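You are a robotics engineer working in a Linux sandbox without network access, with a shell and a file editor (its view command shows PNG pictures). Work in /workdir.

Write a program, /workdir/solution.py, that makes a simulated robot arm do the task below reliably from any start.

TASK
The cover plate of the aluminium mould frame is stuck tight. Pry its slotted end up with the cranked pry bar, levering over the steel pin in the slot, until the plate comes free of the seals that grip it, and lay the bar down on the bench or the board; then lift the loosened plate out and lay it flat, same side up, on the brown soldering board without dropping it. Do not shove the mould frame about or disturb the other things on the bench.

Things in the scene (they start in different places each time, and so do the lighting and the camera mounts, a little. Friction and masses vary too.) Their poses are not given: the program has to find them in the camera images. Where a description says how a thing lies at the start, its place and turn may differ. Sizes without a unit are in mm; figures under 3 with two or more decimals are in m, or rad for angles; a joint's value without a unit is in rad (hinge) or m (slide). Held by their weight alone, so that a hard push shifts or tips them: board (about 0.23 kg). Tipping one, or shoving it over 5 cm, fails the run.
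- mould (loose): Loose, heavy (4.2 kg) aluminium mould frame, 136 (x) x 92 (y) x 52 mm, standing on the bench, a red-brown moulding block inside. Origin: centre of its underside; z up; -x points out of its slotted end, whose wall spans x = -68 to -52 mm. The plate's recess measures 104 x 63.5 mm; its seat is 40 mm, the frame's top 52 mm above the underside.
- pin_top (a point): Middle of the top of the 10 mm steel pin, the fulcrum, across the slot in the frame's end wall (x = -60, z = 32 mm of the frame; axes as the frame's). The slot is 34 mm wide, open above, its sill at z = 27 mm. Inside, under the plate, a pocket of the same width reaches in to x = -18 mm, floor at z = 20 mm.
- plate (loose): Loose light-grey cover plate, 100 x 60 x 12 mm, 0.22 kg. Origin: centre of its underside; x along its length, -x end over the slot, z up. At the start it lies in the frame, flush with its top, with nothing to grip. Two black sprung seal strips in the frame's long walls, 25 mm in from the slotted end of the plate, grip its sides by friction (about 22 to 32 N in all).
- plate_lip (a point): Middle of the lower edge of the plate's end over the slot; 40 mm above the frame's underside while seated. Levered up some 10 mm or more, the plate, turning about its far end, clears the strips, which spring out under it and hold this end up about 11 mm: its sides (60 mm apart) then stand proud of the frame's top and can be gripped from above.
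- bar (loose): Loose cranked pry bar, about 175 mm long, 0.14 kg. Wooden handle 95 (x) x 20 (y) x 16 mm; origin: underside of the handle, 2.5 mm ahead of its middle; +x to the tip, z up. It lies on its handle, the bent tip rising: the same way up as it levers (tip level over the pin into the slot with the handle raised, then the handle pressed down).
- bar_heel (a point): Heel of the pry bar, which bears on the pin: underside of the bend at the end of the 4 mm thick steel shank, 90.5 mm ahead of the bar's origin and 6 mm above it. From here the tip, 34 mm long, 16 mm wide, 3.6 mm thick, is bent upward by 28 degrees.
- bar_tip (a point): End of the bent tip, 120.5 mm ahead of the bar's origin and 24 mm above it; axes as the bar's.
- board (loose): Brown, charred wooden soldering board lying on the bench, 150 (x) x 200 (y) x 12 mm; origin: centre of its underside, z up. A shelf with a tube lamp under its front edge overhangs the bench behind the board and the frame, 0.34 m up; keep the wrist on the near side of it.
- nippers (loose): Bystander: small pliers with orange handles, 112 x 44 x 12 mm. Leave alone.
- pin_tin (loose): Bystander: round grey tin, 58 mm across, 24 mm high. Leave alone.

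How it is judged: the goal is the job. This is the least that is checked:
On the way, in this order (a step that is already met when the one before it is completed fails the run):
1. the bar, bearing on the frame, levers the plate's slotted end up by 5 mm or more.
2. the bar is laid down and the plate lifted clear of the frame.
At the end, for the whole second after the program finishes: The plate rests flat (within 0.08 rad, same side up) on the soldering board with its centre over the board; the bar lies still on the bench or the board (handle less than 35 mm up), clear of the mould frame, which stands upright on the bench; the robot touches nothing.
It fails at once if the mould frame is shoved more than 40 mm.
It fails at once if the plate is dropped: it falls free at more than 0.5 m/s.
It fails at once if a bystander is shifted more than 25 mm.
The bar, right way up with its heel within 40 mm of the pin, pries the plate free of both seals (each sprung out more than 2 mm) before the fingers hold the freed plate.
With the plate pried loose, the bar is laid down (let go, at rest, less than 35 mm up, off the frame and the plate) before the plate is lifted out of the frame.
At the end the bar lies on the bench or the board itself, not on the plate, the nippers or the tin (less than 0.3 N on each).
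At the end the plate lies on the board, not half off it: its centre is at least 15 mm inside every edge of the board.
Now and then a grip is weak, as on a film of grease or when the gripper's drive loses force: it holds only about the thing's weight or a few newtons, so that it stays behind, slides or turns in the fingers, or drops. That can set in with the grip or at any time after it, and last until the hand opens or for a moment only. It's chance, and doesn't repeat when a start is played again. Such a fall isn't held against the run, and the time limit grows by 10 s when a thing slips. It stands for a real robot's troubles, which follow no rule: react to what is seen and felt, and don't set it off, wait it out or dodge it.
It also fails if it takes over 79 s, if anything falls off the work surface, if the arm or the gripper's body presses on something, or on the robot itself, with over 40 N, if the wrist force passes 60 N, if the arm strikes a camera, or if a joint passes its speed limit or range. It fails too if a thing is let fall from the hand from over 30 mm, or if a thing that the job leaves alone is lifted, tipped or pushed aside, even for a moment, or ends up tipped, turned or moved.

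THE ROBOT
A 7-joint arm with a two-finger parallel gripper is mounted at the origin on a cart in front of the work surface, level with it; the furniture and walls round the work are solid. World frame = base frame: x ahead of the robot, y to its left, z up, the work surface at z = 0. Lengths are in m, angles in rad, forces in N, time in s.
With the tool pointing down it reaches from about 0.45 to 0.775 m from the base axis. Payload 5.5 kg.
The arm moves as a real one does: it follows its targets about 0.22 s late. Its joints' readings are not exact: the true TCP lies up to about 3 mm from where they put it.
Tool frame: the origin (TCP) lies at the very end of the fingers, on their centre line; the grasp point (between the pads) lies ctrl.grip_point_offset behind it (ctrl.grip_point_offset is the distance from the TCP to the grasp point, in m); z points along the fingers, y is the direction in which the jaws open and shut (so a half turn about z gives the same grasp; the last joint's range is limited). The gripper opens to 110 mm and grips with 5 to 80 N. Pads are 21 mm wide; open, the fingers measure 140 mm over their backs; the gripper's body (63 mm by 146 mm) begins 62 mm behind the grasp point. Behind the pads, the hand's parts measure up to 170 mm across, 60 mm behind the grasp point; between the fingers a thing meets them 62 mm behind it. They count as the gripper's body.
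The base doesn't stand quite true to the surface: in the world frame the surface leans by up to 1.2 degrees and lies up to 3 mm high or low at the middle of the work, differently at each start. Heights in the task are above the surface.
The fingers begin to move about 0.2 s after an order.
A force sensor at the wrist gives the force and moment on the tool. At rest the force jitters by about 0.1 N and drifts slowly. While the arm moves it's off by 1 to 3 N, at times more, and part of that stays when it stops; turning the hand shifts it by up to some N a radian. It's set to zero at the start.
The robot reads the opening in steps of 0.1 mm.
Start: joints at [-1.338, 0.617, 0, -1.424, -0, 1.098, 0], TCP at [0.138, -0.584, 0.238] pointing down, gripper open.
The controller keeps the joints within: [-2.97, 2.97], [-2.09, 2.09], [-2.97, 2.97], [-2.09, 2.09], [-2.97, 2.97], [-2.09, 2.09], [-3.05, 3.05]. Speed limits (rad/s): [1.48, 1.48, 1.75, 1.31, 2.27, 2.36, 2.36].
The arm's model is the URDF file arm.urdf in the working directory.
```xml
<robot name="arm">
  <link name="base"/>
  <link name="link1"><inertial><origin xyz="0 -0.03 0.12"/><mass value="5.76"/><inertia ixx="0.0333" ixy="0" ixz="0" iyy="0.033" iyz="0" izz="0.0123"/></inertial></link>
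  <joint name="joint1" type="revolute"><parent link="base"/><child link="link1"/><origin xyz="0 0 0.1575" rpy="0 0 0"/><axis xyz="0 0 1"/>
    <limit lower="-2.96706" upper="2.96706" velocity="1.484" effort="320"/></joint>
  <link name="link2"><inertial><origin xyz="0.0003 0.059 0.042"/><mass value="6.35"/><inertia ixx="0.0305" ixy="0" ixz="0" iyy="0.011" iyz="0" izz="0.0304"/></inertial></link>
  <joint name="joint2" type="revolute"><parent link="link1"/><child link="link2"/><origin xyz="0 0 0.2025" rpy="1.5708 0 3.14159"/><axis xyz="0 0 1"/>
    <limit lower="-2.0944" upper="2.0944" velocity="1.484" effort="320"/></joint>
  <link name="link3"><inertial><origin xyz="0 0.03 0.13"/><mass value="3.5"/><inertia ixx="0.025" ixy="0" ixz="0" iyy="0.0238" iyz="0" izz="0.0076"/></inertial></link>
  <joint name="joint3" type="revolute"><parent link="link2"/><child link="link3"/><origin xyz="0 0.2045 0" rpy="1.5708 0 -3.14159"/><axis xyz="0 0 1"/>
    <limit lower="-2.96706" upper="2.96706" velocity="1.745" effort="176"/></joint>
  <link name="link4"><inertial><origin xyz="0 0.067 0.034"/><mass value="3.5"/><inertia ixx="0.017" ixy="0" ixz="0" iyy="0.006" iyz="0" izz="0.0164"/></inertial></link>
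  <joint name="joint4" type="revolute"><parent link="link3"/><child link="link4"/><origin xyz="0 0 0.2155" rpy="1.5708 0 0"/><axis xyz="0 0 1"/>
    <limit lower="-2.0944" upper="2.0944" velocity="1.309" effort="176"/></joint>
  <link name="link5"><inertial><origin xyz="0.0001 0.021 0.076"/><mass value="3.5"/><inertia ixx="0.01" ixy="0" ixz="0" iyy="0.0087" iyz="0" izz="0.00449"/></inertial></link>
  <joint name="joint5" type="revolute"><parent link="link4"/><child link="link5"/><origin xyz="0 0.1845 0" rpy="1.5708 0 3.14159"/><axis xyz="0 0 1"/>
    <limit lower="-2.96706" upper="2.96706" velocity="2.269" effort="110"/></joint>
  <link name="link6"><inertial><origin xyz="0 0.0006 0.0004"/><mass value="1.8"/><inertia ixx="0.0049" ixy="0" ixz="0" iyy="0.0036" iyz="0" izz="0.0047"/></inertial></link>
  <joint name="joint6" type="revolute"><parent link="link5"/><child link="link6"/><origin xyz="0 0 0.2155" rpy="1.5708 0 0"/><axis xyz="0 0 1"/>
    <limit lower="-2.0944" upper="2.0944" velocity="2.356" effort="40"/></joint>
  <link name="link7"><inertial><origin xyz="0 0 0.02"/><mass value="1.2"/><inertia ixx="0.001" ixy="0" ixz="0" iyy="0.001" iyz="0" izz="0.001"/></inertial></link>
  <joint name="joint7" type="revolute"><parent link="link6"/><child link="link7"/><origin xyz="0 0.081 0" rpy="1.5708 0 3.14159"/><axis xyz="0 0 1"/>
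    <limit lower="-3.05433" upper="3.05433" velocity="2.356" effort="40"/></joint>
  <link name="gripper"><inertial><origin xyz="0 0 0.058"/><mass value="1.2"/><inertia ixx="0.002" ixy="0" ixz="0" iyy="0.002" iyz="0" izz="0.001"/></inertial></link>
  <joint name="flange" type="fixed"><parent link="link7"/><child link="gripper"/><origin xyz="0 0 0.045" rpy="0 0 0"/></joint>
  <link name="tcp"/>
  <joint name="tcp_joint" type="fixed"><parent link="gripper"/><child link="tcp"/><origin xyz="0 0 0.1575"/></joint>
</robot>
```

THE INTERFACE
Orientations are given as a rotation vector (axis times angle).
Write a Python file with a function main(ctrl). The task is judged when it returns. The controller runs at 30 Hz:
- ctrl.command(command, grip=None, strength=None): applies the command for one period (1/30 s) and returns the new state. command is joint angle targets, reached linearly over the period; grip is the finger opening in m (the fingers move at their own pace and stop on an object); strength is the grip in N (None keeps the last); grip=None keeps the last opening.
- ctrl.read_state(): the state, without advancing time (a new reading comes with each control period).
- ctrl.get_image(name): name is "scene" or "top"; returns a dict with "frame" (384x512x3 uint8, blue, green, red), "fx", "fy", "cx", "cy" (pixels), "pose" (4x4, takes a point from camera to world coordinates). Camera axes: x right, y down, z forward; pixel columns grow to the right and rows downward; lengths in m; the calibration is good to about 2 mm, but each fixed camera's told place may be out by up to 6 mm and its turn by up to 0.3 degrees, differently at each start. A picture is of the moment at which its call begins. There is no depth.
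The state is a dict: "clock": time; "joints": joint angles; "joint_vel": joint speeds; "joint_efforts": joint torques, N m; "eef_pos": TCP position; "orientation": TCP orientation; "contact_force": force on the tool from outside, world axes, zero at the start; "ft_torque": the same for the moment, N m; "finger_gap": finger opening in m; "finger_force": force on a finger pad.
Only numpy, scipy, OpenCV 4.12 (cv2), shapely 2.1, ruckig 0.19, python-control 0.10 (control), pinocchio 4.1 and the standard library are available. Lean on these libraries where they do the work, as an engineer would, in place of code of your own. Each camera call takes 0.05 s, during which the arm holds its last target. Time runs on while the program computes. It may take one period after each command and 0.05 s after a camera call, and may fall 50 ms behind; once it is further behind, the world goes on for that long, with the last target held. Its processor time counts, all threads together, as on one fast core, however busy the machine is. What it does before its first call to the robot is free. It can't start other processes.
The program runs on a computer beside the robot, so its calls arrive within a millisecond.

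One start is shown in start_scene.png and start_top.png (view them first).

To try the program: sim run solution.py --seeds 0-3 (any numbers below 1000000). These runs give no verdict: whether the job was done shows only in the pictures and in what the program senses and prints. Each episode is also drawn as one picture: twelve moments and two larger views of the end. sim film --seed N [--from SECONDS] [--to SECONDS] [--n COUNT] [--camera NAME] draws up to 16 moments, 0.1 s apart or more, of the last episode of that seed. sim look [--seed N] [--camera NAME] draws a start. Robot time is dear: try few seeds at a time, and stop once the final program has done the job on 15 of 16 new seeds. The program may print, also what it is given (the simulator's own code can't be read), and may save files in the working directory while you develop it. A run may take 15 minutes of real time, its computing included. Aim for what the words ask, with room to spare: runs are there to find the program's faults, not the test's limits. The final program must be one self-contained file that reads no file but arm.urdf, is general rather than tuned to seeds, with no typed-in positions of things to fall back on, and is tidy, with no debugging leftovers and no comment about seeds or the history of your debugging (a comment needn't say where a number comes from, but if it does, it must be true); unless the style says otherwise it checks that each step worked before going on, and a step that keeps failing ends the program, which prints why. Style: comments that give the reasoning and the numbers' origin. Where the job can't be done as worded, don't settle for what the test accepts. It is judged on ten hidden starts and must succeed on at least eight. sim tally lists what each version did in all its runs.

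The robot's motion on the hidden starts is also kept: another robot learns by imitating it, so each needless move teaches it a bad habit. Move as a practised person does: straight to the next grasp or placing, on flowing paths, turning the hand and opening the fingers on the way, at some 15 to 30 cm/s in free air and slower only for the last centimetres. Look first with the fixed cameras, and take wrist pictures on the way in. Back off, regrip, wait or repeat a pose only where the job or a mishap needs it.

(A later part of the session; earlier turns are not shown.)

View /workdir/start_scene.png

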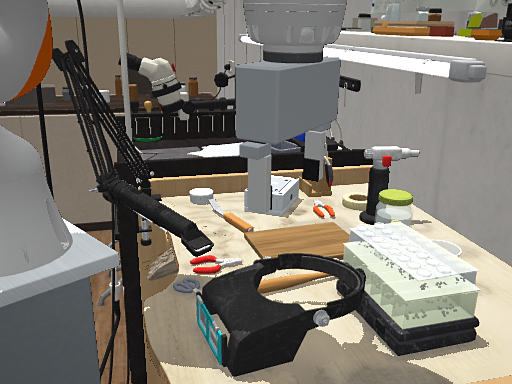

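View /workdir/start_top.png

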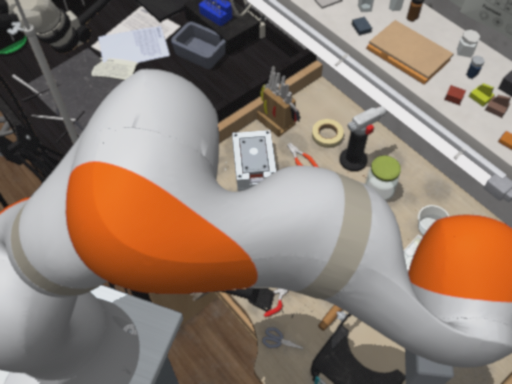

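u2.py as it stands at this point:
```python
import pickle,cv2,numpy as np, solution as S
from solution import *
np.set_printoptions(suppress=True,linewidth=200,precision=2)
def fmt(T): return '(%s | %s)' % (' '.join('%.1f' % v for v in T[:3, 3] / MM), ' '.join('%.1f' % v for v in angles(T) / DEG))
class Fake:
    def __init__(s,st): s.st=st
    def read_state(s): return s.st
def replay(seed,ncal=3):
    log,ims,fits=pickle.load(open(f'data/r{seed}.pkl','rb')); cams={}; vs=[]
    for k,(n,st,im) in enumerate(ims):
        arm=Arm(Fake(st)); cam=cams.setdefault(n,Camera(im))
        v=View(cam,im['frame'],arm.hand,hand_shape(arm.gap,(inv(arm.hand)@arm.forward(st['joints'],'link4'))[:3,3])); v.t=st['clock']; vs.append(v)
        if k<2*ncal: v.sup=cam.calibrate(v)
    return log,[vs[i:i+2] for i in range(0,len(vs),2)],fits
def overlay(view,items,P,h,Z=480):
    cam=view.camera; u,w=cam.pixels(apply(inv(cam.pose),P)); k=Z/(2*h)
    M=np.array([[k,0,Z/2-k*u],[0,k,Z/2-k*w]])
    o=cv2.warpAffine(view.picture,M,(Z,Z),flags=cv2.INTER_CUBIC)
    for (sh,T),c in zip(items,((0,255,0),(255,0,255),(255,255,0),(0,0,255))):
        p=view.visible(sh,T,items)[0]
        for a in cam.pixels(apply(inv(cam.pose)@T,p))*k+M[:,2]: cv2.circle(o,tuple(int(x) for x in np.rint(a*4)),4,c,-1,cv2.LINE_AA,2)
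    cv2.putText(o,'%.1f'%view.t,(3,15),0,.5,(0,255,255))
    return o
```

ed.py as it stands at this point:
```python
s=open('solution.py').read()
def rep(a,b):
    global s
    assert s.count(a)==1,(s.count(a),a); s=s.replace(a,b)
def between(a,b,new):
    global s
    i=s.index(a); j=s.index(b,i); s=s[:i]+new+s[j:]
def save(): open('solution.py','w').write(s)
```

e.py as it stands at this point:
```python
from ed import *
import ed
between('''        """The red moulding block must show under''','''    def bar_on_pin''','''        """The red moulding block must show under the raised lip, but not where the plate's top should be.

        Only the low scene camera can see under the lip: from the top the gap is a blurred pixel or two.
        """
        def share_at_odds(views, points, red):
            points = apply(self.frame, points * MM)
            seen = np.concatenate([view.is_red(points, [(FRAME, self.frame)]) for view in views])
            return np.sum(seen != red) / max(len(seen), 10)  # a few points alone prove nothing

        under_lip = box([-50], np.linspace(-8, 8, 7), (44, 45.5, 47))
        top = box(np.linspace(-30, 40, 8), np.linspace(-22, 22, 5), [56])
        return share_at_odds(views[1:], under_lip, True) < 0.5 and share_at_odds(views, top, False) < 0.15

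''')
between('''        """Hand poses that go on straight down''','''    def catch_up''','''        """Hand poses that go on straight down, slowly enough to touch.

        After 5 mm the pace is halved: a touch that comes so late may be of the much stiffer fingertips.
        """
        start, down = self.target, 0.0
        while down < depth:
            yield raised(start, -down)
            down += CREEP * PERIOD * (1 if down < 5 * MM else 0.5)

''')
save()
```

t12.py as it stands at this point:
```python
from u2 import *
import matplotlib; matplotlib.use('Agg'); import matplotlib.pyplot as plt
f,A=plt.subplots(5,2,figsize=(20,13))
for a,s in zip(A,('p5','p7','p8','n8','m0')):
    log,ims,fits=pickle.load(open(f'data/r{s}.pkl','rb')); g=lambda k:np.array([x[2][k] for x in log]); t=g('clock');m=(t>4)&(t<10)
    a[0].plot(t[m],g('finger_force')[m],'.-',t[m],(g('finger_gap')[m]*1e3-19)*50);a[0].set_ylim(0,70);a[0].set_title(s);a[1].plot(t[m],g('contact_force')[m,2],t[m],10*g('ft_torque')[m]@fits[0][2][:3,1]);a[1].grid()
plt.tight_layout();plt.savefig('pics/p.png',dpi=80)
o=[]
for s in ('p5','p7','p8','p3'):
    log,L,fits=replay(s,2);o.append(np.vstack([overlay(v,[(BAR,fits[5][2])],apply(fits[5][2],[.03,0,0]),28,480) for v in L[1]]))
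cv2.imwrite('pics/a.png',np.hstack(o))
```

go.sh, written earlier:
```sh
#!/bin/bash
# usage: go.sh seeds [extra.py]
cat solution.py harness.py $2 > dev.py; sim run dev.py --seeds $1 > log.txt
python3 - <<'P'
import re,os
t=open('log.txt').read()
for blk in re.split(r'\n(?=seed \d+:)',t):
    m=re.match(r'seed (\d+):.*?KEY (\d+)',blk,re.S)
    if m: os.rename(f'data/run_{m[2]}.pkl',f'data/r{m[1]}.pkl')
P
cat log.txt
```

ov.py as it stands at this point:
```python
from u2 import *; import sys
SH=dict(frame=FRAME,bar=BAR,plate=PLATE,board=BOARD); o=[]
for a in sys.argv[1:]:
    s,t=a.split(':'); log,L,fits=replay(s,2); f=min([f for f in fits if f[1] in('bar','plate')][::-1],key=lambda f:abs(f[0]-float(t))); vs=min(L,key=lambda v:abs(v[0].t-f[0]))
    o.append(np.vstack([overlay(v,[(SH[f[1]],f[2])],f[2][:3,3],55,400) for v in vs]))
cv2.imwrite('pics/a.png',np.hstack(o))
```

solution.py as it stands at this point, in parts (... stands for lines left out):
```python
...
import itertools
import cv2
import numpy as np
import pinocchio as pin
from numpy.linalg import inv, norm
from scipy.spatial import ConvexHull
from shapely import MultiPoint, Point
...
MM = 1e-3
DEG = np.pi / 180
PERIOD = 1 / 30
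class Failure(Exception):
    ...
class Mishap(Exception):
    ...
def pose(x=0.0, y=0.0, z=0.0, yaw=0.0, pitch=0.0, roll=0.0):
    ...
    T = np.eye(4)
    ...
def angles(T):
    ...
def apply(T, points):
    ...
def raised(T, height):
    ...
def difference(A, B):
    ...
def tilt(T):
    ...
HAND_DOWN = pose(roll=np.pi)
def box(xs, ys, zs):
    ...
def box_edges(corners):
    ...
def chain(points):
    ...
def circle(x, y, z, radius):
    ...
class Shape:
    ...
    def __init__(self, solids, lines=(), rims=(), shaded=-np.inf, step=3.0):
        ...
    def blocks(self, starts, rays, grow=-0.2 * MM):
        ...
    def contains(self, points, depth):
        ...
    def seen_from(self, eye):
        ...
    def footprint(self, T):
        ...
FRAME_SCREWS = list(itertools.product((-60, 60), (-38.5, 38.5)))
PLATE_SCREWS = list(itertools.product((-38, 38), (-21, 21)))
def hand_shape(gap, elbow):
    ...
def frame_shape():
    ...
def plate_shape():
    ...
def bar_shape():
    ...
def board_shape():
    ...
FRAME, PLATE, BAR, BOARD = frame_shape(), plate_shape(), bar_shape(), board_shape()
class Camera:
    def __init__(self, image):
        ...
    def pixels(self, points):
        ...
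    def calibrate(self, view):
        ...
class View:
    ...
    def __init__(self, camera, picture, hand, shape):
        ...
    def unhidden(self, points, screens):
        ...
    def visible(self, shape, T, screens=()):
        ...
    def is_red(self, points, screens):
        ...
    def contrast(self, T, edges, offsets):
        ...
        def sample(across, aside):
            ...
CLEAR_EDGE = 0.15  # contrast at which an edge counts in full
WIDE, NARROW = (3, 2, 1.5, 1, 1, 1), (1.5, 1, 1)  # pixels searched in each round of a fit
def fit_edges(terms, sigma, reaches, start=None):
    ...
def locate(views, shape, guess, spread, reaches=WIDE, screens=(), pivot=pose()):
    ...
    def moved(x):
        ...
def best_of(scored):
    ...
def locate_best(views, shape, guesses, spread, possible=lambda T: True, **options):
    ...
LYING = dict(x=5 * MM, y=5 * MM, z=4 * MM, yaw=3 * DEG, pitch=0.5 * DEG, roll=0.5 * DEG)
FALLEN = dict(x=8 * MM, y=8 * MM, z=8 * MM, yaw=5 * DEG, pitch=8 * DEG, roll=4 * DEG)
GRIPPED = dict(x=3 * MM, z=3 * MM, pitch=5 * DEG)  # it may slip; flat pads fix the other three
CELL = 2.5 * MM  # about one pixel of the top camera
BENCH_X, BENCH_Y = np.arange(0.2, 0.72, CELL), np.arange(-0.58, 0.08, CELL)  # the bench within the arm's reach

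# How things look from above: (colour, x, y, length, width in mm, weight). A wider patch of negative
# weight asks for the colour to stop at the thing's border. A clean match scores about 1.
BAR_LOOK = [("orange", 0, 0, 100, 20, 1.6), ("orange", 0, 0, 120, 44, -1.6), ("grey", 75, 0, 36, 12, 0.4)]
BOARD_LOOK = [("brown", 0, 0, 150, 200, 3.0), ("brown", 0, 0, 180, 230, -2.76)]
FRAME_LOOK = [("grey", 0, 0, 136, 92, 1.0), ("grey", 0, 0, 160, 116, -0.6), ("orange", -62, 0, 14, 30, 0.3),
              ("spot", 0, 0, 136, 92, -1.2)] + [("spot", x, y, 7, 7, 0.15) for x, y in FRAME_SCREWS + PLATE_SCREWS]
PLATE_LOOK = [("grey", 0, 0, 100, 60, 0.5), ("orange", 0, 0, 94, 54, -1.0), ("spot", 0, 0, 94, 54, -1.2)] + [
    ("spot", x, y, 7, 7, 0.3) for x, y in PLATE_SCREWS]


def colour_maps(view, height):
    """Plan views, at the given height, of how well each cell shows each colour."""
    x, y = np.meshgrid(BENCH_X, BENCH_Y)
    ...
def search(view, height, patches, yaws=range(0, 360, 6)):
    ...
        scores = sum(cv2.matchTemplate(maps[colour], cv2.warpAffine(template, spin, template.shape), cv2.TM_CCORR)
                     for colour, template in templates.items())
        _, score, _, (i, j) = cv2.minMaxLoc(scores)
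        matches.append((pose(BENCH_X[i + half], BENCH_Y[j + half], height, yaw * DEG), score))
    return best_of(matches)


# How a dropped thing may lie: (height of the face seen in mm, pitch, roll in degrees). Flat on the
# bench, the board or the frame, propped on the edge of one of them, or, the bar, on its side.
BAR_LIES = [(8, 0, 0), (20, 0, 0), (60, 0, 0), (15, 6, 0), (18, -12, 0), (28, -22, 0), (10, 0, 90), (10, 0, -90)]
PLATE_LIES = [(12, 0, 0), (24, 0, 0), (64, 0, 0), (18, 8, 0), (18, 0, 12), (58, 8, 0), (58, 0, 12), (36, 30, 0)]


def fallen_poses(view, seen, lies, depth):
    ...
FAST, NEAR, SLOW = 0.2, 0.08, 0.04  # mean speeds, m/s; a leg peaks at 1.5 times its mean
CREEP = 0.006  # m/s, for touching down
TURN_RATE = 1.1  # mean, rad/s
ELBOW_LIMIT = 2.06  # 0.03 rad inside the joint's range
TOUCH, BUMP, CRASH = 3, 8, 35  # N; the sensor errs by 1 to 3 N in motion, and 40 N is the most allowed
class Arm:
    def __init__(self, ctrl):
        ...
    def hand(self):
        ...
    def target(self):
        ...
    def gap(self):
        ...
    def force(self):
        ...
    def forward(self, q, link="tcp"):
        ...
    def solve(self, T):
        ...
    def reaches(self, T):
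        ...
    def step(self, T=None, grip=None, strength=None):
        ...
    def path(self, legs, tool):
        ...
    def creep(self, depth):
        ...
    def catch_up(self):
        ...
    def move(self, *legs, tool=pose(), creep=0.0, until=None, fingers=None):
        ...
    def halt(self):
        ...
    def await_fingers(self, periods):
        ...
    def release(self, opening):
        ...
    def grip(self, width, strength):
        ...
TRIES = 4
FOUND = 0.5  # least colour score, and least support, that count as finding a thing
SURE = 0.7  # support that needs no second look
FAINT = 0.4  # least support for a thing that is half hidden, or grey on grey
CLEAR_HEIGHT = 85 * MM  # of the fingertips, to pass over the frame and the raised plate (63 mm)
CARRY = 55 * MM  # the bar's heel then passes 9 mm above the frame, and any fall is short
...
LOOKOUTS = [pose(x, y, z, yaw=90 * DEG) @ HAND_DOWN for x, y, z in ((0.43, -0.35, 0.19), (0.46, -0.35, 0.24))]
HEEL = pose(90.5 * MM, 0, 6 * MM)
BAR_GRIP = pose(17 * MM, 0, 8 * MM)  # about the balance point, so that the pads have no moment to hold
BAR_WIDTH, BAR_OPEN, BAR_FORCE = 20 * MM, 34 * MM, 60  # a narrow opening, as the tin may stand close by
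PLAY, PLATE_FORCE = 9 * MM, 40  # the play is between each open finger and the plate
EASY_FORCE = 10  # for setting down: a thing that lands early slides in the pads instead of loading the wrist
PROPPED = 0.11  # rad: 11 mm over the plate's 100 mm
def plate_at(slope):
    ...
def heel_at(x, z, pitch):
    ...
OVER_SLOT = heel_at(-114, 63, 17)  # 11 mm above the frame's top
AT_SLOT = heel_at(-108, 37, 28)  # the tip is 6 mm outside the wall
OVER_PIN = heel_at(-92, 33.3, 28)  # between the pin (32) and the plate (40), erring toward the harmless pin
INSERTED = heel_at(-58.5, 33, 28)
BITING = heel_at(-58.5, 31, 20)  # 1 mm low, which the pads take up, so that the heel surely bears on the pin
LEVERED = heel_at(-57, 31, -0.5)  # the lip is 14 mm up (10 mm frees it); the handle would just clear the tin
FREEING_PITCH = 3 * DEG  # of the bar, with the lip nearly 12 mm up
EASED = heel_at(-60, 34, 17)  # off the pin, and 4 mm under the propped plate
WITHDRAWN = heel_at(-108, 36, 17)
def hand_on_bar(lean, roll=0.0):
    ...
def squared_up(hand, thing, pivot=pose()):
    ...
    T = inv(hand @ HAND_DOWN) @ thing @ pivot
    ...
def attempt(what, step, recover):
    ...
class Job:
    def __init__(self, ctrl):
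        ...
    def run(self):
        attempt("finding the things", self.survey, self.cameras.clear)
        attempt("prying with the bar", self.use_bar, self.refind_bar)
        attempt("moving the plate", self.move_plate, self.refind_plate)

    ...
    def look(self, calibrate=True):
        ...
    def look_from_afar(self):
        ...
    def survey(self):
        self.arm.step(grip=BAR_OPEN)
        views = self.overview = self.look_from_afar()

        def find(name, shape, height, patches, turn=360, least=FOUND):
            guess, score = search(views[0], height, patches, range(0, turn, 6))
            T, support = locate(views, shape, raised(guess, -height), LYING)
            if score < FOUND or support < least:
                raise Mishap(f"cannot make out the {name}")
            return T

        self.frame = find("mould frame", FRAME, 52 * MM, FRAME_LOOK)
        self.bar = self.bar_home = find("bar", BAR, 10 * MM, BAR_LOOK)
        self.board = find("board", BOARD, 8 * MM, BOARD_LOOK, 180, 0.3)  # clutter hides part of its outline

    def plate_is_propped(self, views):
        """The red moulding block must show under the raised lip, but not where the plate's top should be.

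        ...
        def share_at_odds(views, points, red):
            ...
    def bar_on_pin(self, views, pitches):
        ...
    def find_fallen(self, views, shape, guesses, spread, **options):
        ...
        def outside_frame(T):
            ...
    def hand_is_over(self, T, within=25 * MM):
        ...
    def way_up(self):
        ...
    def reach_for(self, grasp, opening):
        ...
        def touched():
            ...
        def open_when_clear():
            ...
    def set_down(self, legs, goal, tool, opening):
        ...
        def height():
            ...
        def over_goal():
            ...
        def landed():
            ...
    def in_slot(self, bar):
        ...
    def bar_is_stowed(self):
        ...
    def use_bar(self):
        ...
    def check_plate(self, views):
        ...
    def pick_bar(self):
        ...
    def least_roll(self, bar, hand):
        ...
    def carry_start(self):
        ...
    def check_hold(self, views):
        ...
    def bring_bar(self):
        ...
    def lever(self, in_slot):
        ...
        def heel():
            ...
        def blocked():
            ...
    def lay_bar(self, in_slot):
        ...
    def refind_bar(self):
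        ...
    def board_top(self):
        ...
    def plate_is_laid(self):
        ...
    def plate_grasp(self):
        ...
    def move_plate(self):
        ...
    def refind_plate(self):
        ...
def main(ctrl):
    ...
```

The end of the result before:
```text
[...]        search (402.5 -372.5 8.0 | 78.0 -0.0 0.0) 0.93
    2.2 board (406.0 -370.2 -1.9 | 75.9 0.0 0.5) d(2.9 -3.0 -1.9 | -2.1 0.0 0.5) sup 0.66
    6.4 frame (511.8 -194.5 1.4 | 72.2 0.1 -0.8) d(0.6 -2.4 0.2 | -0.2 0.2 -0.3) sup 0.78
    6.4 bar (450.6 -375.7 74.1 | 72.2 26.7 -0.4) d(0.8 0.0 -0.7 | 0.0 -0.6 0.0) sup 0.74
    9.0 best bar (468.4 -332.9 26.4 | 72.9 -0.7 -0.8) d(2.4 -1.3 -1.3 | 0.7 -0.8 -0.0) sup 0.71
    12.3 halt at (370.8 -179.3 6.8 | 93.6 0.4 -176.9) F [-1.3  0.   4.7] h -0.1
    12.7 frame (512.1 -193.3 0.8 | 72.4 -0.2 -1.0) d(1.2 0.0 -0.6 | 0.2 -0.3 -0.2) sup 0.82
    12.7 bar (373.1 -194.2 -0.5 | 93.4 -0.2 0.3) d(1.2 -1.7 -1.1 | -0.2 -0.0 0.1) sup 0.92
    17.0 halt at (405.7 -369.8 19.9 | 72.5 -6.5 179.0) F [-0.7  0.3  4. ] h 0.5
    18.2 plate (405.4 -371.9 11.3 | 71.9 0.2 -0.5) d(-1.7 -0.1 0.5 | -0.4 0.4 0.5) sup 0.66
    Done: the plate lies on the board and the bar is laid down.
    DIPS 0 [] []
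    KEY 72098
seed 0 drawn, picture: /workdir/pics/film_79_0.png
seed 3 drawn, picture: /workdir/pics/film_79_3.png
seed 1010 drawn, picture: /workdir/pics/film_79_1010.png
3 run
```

```bash
cd /workdir && cat faults.py > f2.py; cat >> f2.py <<'E'
PLAN={0:[(1,7.65,4,.023),(2,2.3,0,.063)]}
E
./go.sh 0 f2.py | grep -v search
```

```text
seed 0: ran (20.97 s, 0.23 s of it while the program computed)
  peaks (forces smoothed over 0.04 s; joint_speed as a share of its limit): {'wrist_N': 18.27, 'joint_speed': 0.62}
  printed:
    2.2 frame (538.2 -204.3 1.1 | 61.0 -0.2 -0.3) d(-0.3 1.9 1.1 | 1.0 -0.2 -0.3) sup 0.87
    2.2 bar (392.5 -186.5 2.2 | 91.6 -0.4 0.2) d(1.0 -0.0 2.2 | 1.6 -0.4 0.2) sup 0.79
    2.2 board (415.9 -391.3 -1.2 | 68.5 0.2 1.0) d(2.5 -2.7 -1.2 | 2.5 0.2 1.0) sup 0.57
    6.4 frame (541.3 -203.8 1.2 | 60.9 -0.2 -0.7) d(2.0 -2.5 0.1 | -0.2 -0.0 -0.4) sup 0.84
    6.4 bar (444.8 -370.9 74.4 | 61.0 26.5 -0.2) d(0.4 -0.0 -0.4 | 0.0 -0.7 0.0) sup 0.88
    9.1 best bar (470.2 -331.0 25.6 | 61.0 -0.9 -0.7) d(1.8 -0.2 -1.2 | 0.1 -0.8 -0.0) sup 0.93
    13.5 halt at (392.1 -169.9 2.4 | 91.6 0.3 -179.8) F [-1.2  0.2  9.8] h -4.1
    13.9 frame (539.5 -204.1 1.3 | 61.2 -0.2 -0.5) d(-1.1 1.4 0.1 | 0.3 -0.1 0.2) sup 0.86
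    13.9 bar (393.0 -185.4 1.7 | 91.4 -0.6 0.3) d(1.1 -0.5 -0.5 | -0.2 -0.2 0.1) sup 0.97
    18.3 halt at (415.9 -390.9 20.1 | 61.2 -6.5 179.5) F [-0.6 -0.3  7. ] h -0.1
    19.6 plate (414.6 -392.5 12.3 | 60.9 -0.0 -0.1) d(-1.6 0.4 0.8 | -0.2 0.2 0.4) sup 0.64
    Done: the plate lies on the board and the bar is laid down.
    DIPS 38 [(12.3, 0), (12.3, 0), (12.3, 0), (12.4, 0), (12.4, 0), (12.4, 0)] [(13.5, 8)]
    KEY 70942
seed 0 drawn, picture: /workdir/pics/film_80_0.png
1 run
```

```bash
cd /workdir && diff sol_v14of16.py solution.py; sim run solution.py --seeds 1016-1023 | tee fin1.txt; sim run solution.py --seeds 1024-1031 | tee fin2.txt
```

```text
477,479c477,482
<         """Hand poses that go on straight down, slowly enough to touch."""
<         start = self.target
<         for down in np.arange(0, depth, CREEP * PERIOD):
---
>         """Hand poses that go on straight down, slowly enough to touch.
> 
>         After 5 mm the pace is halved: a touch that comes so late may be of the much stiffer fingertips.
>         """
>         start, down = self.target, 0.0
>         while down < depth:
480a484
>             down += CREEP * PERIOD * (1 if down < 5 * MM else 0.5)
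658,659c662,666
<         """The red moulding block must show under the raised lip, but not where the plate's top should be."""
<         def share_at_odds(points, red):
---
>         """The red moulding block must show under the raised lip, but not where the plate's top should be.
> 
>         Only the low scene camera can see under the lip: from the top the gap is a blurred pixel or two.
>         """
>         def share_at_odds(views, points, red):
666c673
<         return share_at_odds(under_lip, True) < 0.5 and share_at_odds(top, False) < 0.15
---
>         return share_at_odds(views[1:], under_lip, True) < 0.5 and share_at_odds(views, top, False) < 0.15
seed 1016: ran (18.66 s, 0.26 s of it while the program computed)
  peaks (forces smoothed over 0.04 s; joint_speed as a share of its limit): {'wrist_N': 21.48, 'joint_speed': 0.59}
  printed:
    Done: the plate lies on the board and the bar is laid down.
seed 1017: ran (19.41 s, 0.24 s of it while the program computed)
  peaks (forces smoothed over 0.04 s; joint_speed as a share of its limit): {'wrist_N': 17.52, 'joint_speed': 0.7}
  printed:
    Done: the plate lies on the board and the bar is laid down.
seed 1018: ran (19.77 s, 0.23 s of it while the program computed)
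  peaks (forces smoothed over 0.04 s; joint_speed as a share of its limit): {'wrist_N': 19.03, 'joint_speed': 0.67}
  printed:
    Done: the plate lies on the board and the bar is laid down.
seed 1019: stopped at 6.41 s: the force at the wrist passed 60 N (6.41 s, 0.23 s of it while the program computed)
  peaks (forces smoothed over 0.04 s; joint_speed as a share of its limit): {'wrist_N': 62.84, 'joint_speed': 0.74}
seed 1020: ran (19.33 s, 0.23 s of it while the program computed)
  peaks (forces smoothed over 0.04 s; joint_speed as a share of its limit): {'wrist_N': 20.61, 'joint_speed': 0.65}
  printed:
    Done: the plate lies on the board and the bar is laid down.
seed 1021: ran (19.79 s, 0.23 s of it while the program computed)
  peaks (forces smoothed over 0.04 s; joint_speed as a share of its limit): {'wrist_N': 16.84, 'joint_speed': 0.69}
  printed:
    Done: the plate lies on the board and the bar is laid down.
seed 1022: ran (20.59 s, 0.23 s of it while the program computed)
  peaks (forces smoothed over 0.04 s; joint_speed as a share of its limit): {'wrist_N': 19.63, 'joint_speed': 0.72}
  printed:
    Done: the plate lies on the board and the bar is laid down.
seed 1023: ran (19.51 s, 0.24 s of it while the program computed)
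  peaks (forces smoothed over 0.04 s; joint_speed as a share of its limit): {'wrist_N': 17.55, 'joint_speed': 0.63}
  printed:
    Done: the plate lies on the board and the bar is laid down.
seed 1016 drawn, picture: /workdir/pics/film_88_1016.png
seed 1017 drawn, picture: /workdir/pics/film_88_1017.png
seed 1018 drawn, picture: /workdir/pics/film_88_1018.png
seed 1019 drawn, picture: /workdir/pics/film_88_1019.png
seed 1020 drawn, picture: /workdir/pics/film_88_1020.png
seed 1021 drawn, picture: /workdir/pics/film_88_1021.png
seed 1022 drawn, picture: /workdir/pics/film_88_1022.png
seed 1023 drawn, picture: /workdir/pics/film_88_1023.png
8 run
seed 1024: ran (19.54 s, 0.24 s of it while the program computed)
  peaks (forces smoothed over 0.04 s; joint_speed as a share of its limit): {'wrist_N': 19.04, 'joint_speed': 0.54}
  printed:
    Done: the plate lies on the board and the bar is laid down.
seed 1025: ran (20.69 s, 0.23 s of it while the program computed)
  peaks (forces smoothed over 0.04 s; joint_speed as a share of its limit): {'wrist_N': 15.75, 'joint_speed': 0.7}
  printed:
    Done: the plate lies on the board and the bar is laid down.
seed 1026: ran (21.34 s, 0.24 s of it while the program computed)
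  peaks (forces smoothed over 0.04 s; joint_speed as a share of its limit): {'wrist_N': 19.43, 'joint_speed': 0.69}
  printed:
    moving the plate: it slipped out of the pads
    Done: the plate lies on the board and the bar is laid down.
seed 1027: ran (20.35 s, 0.25 s of it while the program computed)
  peaks (forces smoothed over 0.04 s; joint_speed as a share of its limit): {'wrist_N': 19.96, 'joint_speed': 0.63}
  printed:
    Done: the plate lies on the board and the bar is laid down.
seed 1028: ran (20.36 s, 0.23 s of it while the program computed)
  peaks (forces smoothed over 0.04 s; joint_speed as a share of its limit): {'wrist_N': 21.08, 'joint_speed': 0.71}
  printed:
    Done: the plate lies on the board and the bar is laid down.
seed 1029: ran (20.63 s, 0.23 s of it while the program computed)
  peaks (forces smoothed over 0.04 s; joint_speed as a share of its limit): {'wrist_N': 17.64, 'joint_speed': 0.71}
  printed:
    Done: the plate lies on the board and the bar is laid down.
seed 1030: ran (19.01 s, 0.24 s of it while the program computed)
  peaks (forces smoothed over 0.04 s; joint_speed as a share of its limit): {'wrist_N': 15.52, 'joint_speed': 0.54}
  printed:
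    Done: the plate lies on the board and the bar is laid down.
seed 1031: ran (19.1 s, 0.33 s of it while the program computed)
  peaks (forces smoothed over 0.04 s; joint_speed as a share of its limit): {'wrist_N': 18.19, 'joint_speed': 0.59}
  printed:
    Done: the plate lies on the board and the bar is laid down.
seed 1024 drawn, picture: /workdir/pics/film_96_1024.png
seed 1025 drawn, picture: /workdir/pics/film_96_1025.png
seed 1026 drawn, picture: /workdir/pics/film_96_1026.png
seed 1027 drawn, picture: /workdir/pics/film_96_1027.png
seed 1028 drawn, picture: /workdir/pics/film_96_1028.png
seed 1029 drawn, picture: /workdir/pics/film_96_1029.png
seed 1030 drawn, picture: /workdir/pics/film_96_1030.png
seed 1031 drawn, picture: /workdir/pics/film_96_1031.png
8 run
```

```bash
cd /workdir && sim film --seed 1019 --from 4.2 --to 6.4 --n 12 --camera scene; sim film --seed 1026 --from 14 --to 21.3 --n 16 --camera scene; ls -t pics | head -4
```

View /workdir/pics/film_88_1019.png

```text
picture: /workdir/pics/part_2_1019.png
picture: /workdir/pics/part_3_1026.png
part_3_1026.png
part_2_1019.png
film_96_1031.png
film_96_1030.png
```

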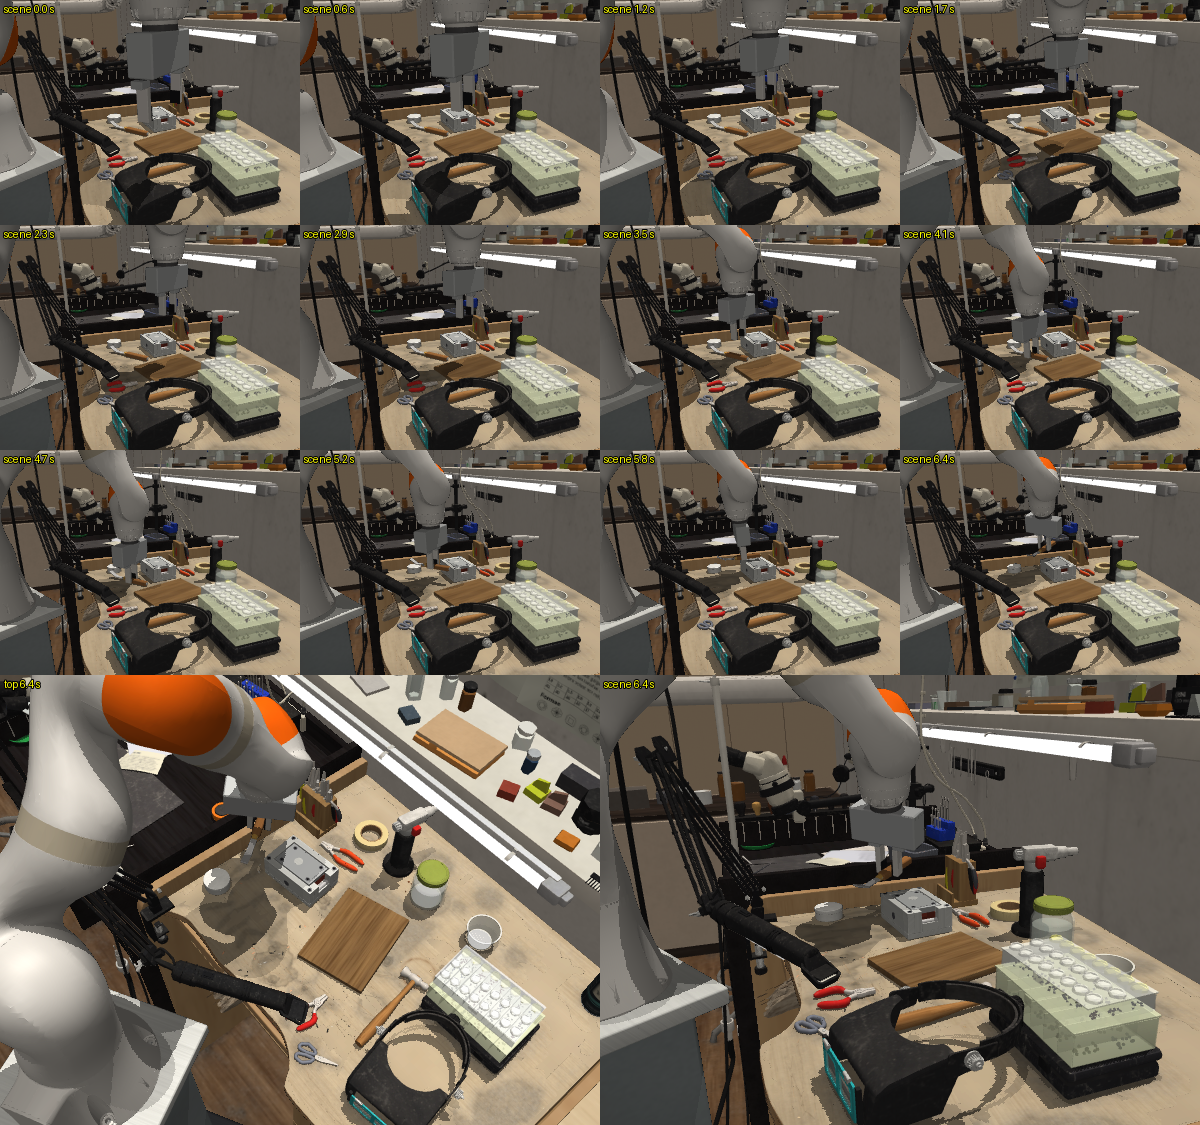

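```bash
cd /workdir && cat > so.py <<'E'
def _run(self): attempt("finding the things", self.survey, self.cameras.clear)
Job.run=_run
E
./go.sh 1019 so.py; python3 - <<'E'
from u2 import *
log,L,fits=replay(1019,1); v=L[0][0]
m=colour_maps(v,52*MM); x, y = np.meshgrid(BENCH_X, BENCH_Y)
uv = v.camera.pixels(apply(inv(v.camera.pose), np.dstack([x, y, np.full_like(x, .052)])))
plan = cv2.remap(v.picture, uv.astype(np.float32), None, cv2.INTER_LINEAR)
a=np.hstack([cv2.resize(i,None,fx=2,fy=2,interpolation=cv2.INTER_NEAREST) for i in [plan]+[cv2.cvtColor((m[k]*255).astype(np.uint8),8) for k in ('grey','orange','spot')]])
b=np.hstack([overlay(w,[(FRAME,fits[0][2])],fits[0][2][:3,3],55,832)[150:700] for w in L[0]])
cv2.imwrite('pics/a.png',np.vstack([a[:,:1664],b]))
E
```

View /workdir/pics/a.png

View /workdir/pics/part_3_1026.png

```text
seed 1019: ran (3.87 s, 0.23 s of it while the program computed)
  peaks (forces smoothed over 0.04 s; joint_speed as a share of its limit): {'wrist_N': 1.24, 'joint_speed': 0.36}
  printed:
       search (535.0 -205.0 52.0 | -114.0 0.0 0.0) 0.72
    2.2 frame (534.4 -204.6 1.9 | -113.2 0.1 0.4) d(-0.2 -0.7 1.9 | 0.8 0.1 0.4) sup 0.83
       search (420.0 -200.0 10.0 | 102.0 -0.0 0.0) 0.92
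    2.2 bar (417.1 -200.7 2.8 | 99.0 -0.3 0.1) d(-0.1 2.9 2.8 | -3.0 -0.3 0.1) sup 0.69
       search (425.0 -362.5 8.0 | 78.0 -0.0 0.0) 0.93
    2.2 board (427.7 -362.3 -0.8 | 77.1 0.2 0.4) d(0.8 -2.6 -0.8 | -0.9 0.2 0.4) sup 0.60
    Done: the plate lies on the board and the bar is laid down.
    DIPS 0 [] []
    KEY 79611
seed 1019 drawn, picture: /workdir/pics/film_97_1019.png
1 run
```

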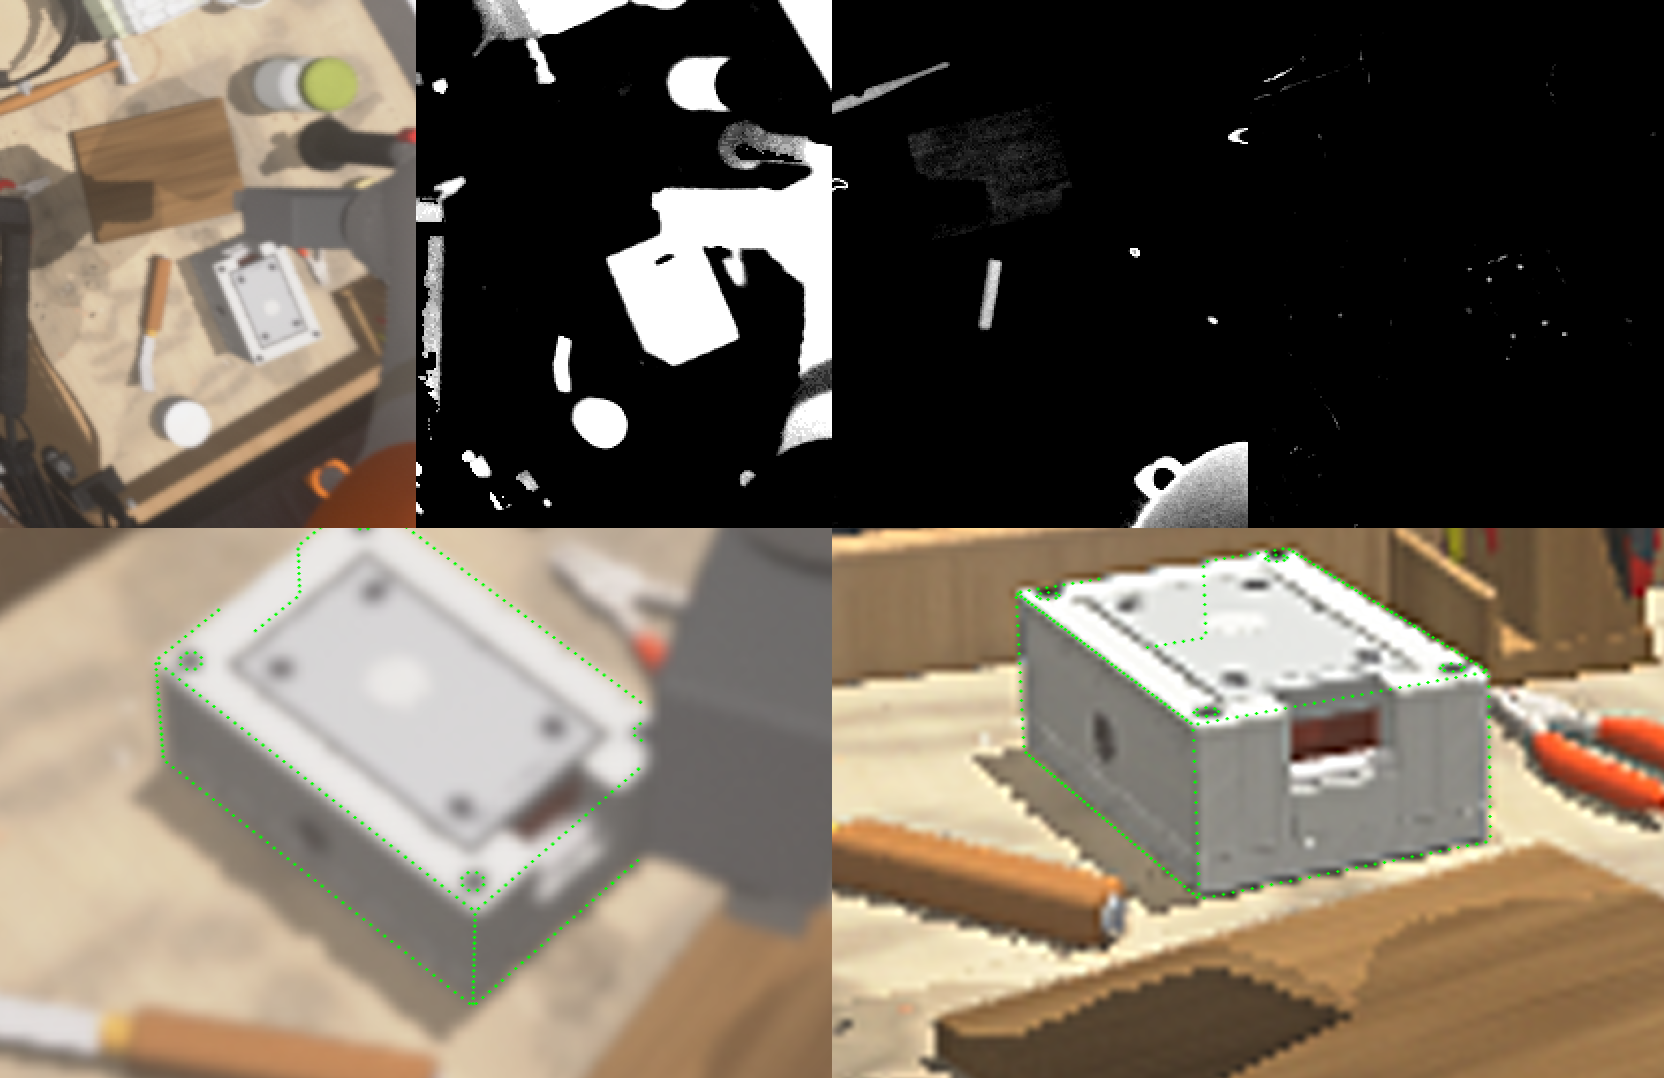

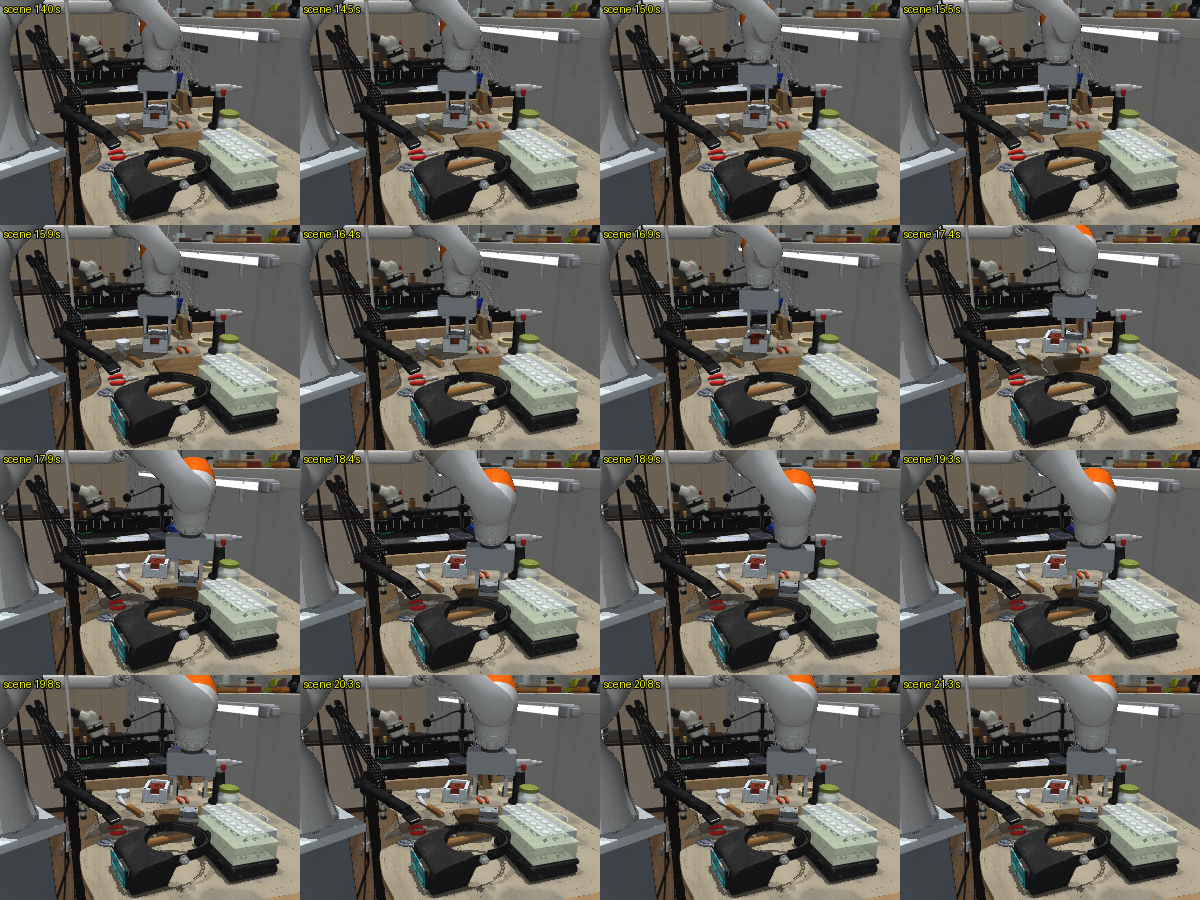

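```bash
cd /workdir && cp solution.py sol_v15of16.py && cat > e.py <<'E'
from ed import *
rep('''FRAME_LOOK = [("grey", 0, 0, 136, 92, 1.0), ("grey", 0, 0, 160, 116, -0.6), ("orange", -62, 0, 14, 30, 0.3),
              ("spot", 0, 0, 136, 92, -1.2)] + [("spot", x, y, 7, 7, 0.15) for x, y in FRAME_SCREWS + PLATE_SCREWS]
''','''FRAME_LOOK = [("grey", 0, 0, 136, 92, 1.0), ("grey", 0, 0, 160, 116, -0.6), ("spot", 0, 0, 136, 92, -1.2)] + [
    ("spot", x, y, 7, 7, 0.15) for x, y in FRAME_SCREWS + PLATE_SCREWS]
''')
rep('''        self.frame = find("mould frame", FRAME, 52 * MM, FRAME_LOOK)
''','''        self.frame = turned_to_slot(views, find("mould frame", FRAME, 52 * MM, FRAME_LOOK, 180))
''')
rep('''# How a dropped thing may lie:''','''def turned_to_slot(views, frame):
    """The frame's pose or its half turn: the ends look alike, but for the red block that shows through the slot."""
    mouth = box([-52], np.linspace(-12, 12, 9), (33, 35, 37)) * MM
    frame, red = best_of([(T, sum(view.is_red(apply(T, mouth), [(FRAME, T)]).sum() for view in views))
                          for T in (frame, frame @ pose(yaw=np.pi))])
    if red < len(mouth) / 4:
        raise Mishap("cannot make out the frame's slot")
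    return frame


# How a dropped thing may lie:''')
save()
E
python3 e.py; cat > t12.py <<'E'
from u2 import *
import sys
def allm(view,height,patches,yaws):
    maps = colour_maps(view, height)
    half = int(max(np.hypot(abs(x) + dx / 2, abs(y) + dy / 2) for _, x, y, dx, dy, _ in patches) * MM / CELL) + 1
    axis = np.arange(-half, half + 1) * CELL / MM; templates = {}
    for colour, x, y, dx, dy, weight in patches:
        cover = np.outer(*(np.clip((d / 2 - abs(axis - c)) * MM / CELL + 0.5, 0, 1) for c, d in ((y, dy), (x, dx))))
        templates[colour] = templates.get(colour, 0) + (weight * cover / cover.sum()).astype(np.float32)
    A=np.array([sum(cv2.matchTemplate(maps[c], cv2.warpAffine(t, cv2.getRotationMatrix2D((half, half), -yaw, 1), t.shape), cv2.TM_CCORR) for c,t in templates.items()) for yaw in yaws])
    k,j,i=np.unravel_index(A.argmax(),A.shape); b=A.max()
    for d in range(-4,5): A[(k+d)%len(A),max(0,j-10):j+11,max(0,i-10):i+11]=-9
    return b,A.max()
for s in sys.argv[1:]:
    log,L,fits=replay(s,1); vs=L[0]; out=[]
    for sh,h,P,turn in ((FRAME,52,FRAME_LOOK,180),(BAR,10,BAR_LOOK,360),(BOARD,8,BOARD_LOOK,180)):
        g,sc=search(vs[0],h*MM,P,range(0,turn,6)); T,sup=locate(vs,sh,raised(g,-h*MM),LYING)
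        out.append('%.2f/%.2f sup %.2f yaw %4.0f z %4.1f'%(*allm(vs[0],h*MM,P,range(0,turn,6)),sup,angles(T)[0]/DEG,T[2,3]/MM))
        if sh is FRAME:
            mouth = box([-52], np.linspace(-12, 12, 9), (33, 35, 37)) * MM
            v=vs[1]; at=v.camera.pixels(apply(inv(v.camera.pose)@T,mouth)).astype(np.float32)
            out.append('red %2d/%d tint %.2f'%(*[sum(v.is_red(apply(X,mouth),[(FRAME,X)]).sum() for v in vs) for X in (T,T@pose(yaw=np.pi))],np.median(cv2.remap(v.features,at[None],None,1)[0,:,1])))
    print('%5s'%s,' | '.join(out))
E
python3 t12.py 0 1 2 3 4 5 6 7 8 10 11 12 13 14 15 16 17 211 226 227 229 245 1001 1003 1010 1019
```

```text
    0 0.85/0.63 sup 0.87 yaw   61 z  1.1 | red 35/0 tint 0.88 | 1.19/0.93 sup 0.79 yaw   92 z  2.2 | 0.93/0.67 sup 0.57 yaw   68 z -1.2
    1 0.80/0.56 sup 0.88 yaw   70 z -2.2 | red 38/0 tint 1.47 | 1.20/0.91 sup 0.84 yaw   94 z  0.3 | 0.94/0.67 sup 0.57 yaw   65 z -3.1
    2 0.84/0.54 sup 0.92 yaw   14 z -0.3 | red 42/0 tint 1.41 | 1.14/0.86 sup 0.69 yaw   82 z -0.1 | 0.92/0.67 sup 0.62 yaw   70 z -3.8
    3 0.85/0.55 sup 0.81 yaw   46 z -2.5 | red 42/0 tint 1.40 | 1.01/0.82 sup 0.73 yaw   94 z -3.1 | 0.94/0.70 sup 0.69 yaw   79 z -5.0
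    4 0.99/0.55 sup 0.93 yaw   19 z -0.2 | red 46/0 tint 0.81 | 1.20/0.93 sup 0.86 yaw   92 z  1.2 | 0.94/0.67 sup 0.54 yaw   62 z -1.0
    5 0.75/0.55 sup 0.82 yaw   46 z -1.6 | red 49/0 tint 1.44 | 1.17/0.89 sup 0.82 yaw   84 z -2.3 | 0.92/0.67 sup 0.61 yaw   76 z -5.5
    6 0.81/0.54 sup 0.87 yaw   55 z -0.8 | red 32/0 tint 1.08 | 0.93/0.74 sup 0.78 yaw  104 z  2.4 | 0.93/0.68 sup 0.60 yaw   74 z -0.3
    7 0.82/0.57 sup 0.83 yaw   39 z  0.7 | red 43/0 tint 0.81 | 1.16/0.88 sup 0.71 yaw   92 z -0.1 | 0.93/0.68 sup 0.62 yaw   68 z -4.2
    8 0.94/0.61 sup 0.87 yaw   54 z -1.9 | red 41/0 tint 1.07 | 1.17/0.90 sup 0.70 yaw   86 z  0.6 | 0.93/0.67 sup 0.58 yaw   66 z -1.6
   10 0.72/0.52 sup 0.83 yaw   28 z -1.5 | red 44/0 tint 0.98 | 0.99/0.74 sup 0.85 yaw   89 z  0.2 | 0.93/0.66 sup 0.54 yaw   61 z -3.2
   11 0.78/0.54 sup 0.87 yaw   10 z -5.2 | red 42/0 tint 1.49 | 1.16/0.89 sup 0.85 yaw   94 z -5.3 | 0.92/0.68 sup 0.70 yaw   75 z -4.9
   12 0.88/0.56 sup 0.87 yaw   50 z -0.2 | red 47/0 tint 1.27 | 1.18/0.90 sup 0.73 yaw   97 z -2.6 | 0.94/0.68 sup 0.56 yaw   61 z -1.5
   13 0.78/0.53 sup 0.86 yaw   39 z -2.5 | red 27/0 tint 1.42 | 0.87/0.67 sup 0.87 yaw  108 z  0.1 | 0.92/0.66 sup 0.56 yaw   64 z -3.9
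   14 0.83/0.58 sup 0.70 yaw   70 z -1.6 | red 40/0 tint 0.85 | 1.04/0.79 sup 0.78 yaw   84 z -2.9 | 0.90/0.71 sup 0.63 yaw   66 z -2.3
   15 0.76/0.50 sup 0.81 yaw   32 z -2.6 | red 41/0 tint 1.55 | 1.00/0.83 sup 0.72 yaw  110 z -0.4 | 0.93/0.69 sup 0.66 yaw   77 z -6.0
   16 0.90/0.54 sup 0.86 yaw   31 z  1.7 | red 50/0 tint 1.58 | 1.18/0.91 sup 0.79 yaw   87 z  4.7 | 0.92/0.69 sup 0.64 yaw   80 z  2.5
   17 0.84/0.52 sup 0.90 yaw   34 z -0.4 | red 42/0 tint 1.63 | 0.94/0.73 sup 0.81 yaw   97 z -0.8 | 0.95/0.66 sup 0.51 yaw   55 z -4.9
  211 0.85/0.57 sup 0.88 yaw   67 z -3.3 | red 42/0 tint 0.78 | 1.22/0.92 sup 0.87 yaw   79 z -2.8 | 0.94/0.66 sup 0.64 yaw   55 z -5.7
  226 0.72/0.55 sup 0.75 yaw   67 z -1.6 | red 32/0 tint 1.51 | 1.08/0.80 sup 0.83 yaw   99 z  1.1 | 0.94/0.69 sup 0.58 yaw   66 z -2.0
  227 0.73/0.54 sup 0.86 yaw   50 z -0.8 | red 27/0 tint 1.45 | 0.94/0.77 sup 0.84 yaw  124 z  1.8 | 0.92/0.65 sup 0.63 yaw   58 z -2.9
  229 0.75/0.52 sup 0.79 yaw   34 z -2.1 | red 54/0 tint 0.97 | 1.17/0.82 sup 0.83 yaw   53 z -2.9 | 0.93/0.63 sup 0.52 yaw   52 z -3.4
  245 0.81/0.51 sup 0.80 yaw    5 z -2.6 | red 15/0 tint 1.38 | 1.13/0.84 sup 0.71 yaw   88 z -0.6 | 0.93/0.67 sup 0.53 yaw   68 z -3.3
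 1001 0.67/0.54 sup 0.87 yaw   63 z -4.9 | red 21/0 tint 0.96 | 0.94/0.69 sup 0.83 yaw  107 z -2.0 | 0.92/0.65 sup 0.51 yaw   57 z -6.2
 1003 0.78/0.56 sup 0.87 yaw   53 z -2.1 | red 33/0 tint 0.62 | 1.15/0.84 sup 0.74 yaw   58 z -2.1 | 0.95/0.65 sup 0.61 yaw   54 z -3.2
 1010 0.81/0.53 sup 0.81 yaw   72 z  1.1 | red 21/0 tint 0.76 | 0.88/0.64 sup 0.78 yaw   94 z  0.6 | 0.93/0.68 sup 0.66 yaw   76 z -1.9
 1019 0.72/0.52 sup 0.86 yaw   67 z  1.9 | red 21/0 tint 0.87 | 0.92/0.69 sup 0.69 yaw   99 z  2.8 | 0.93/0.69 sup 0.60 yaw   77 z -0.8
```

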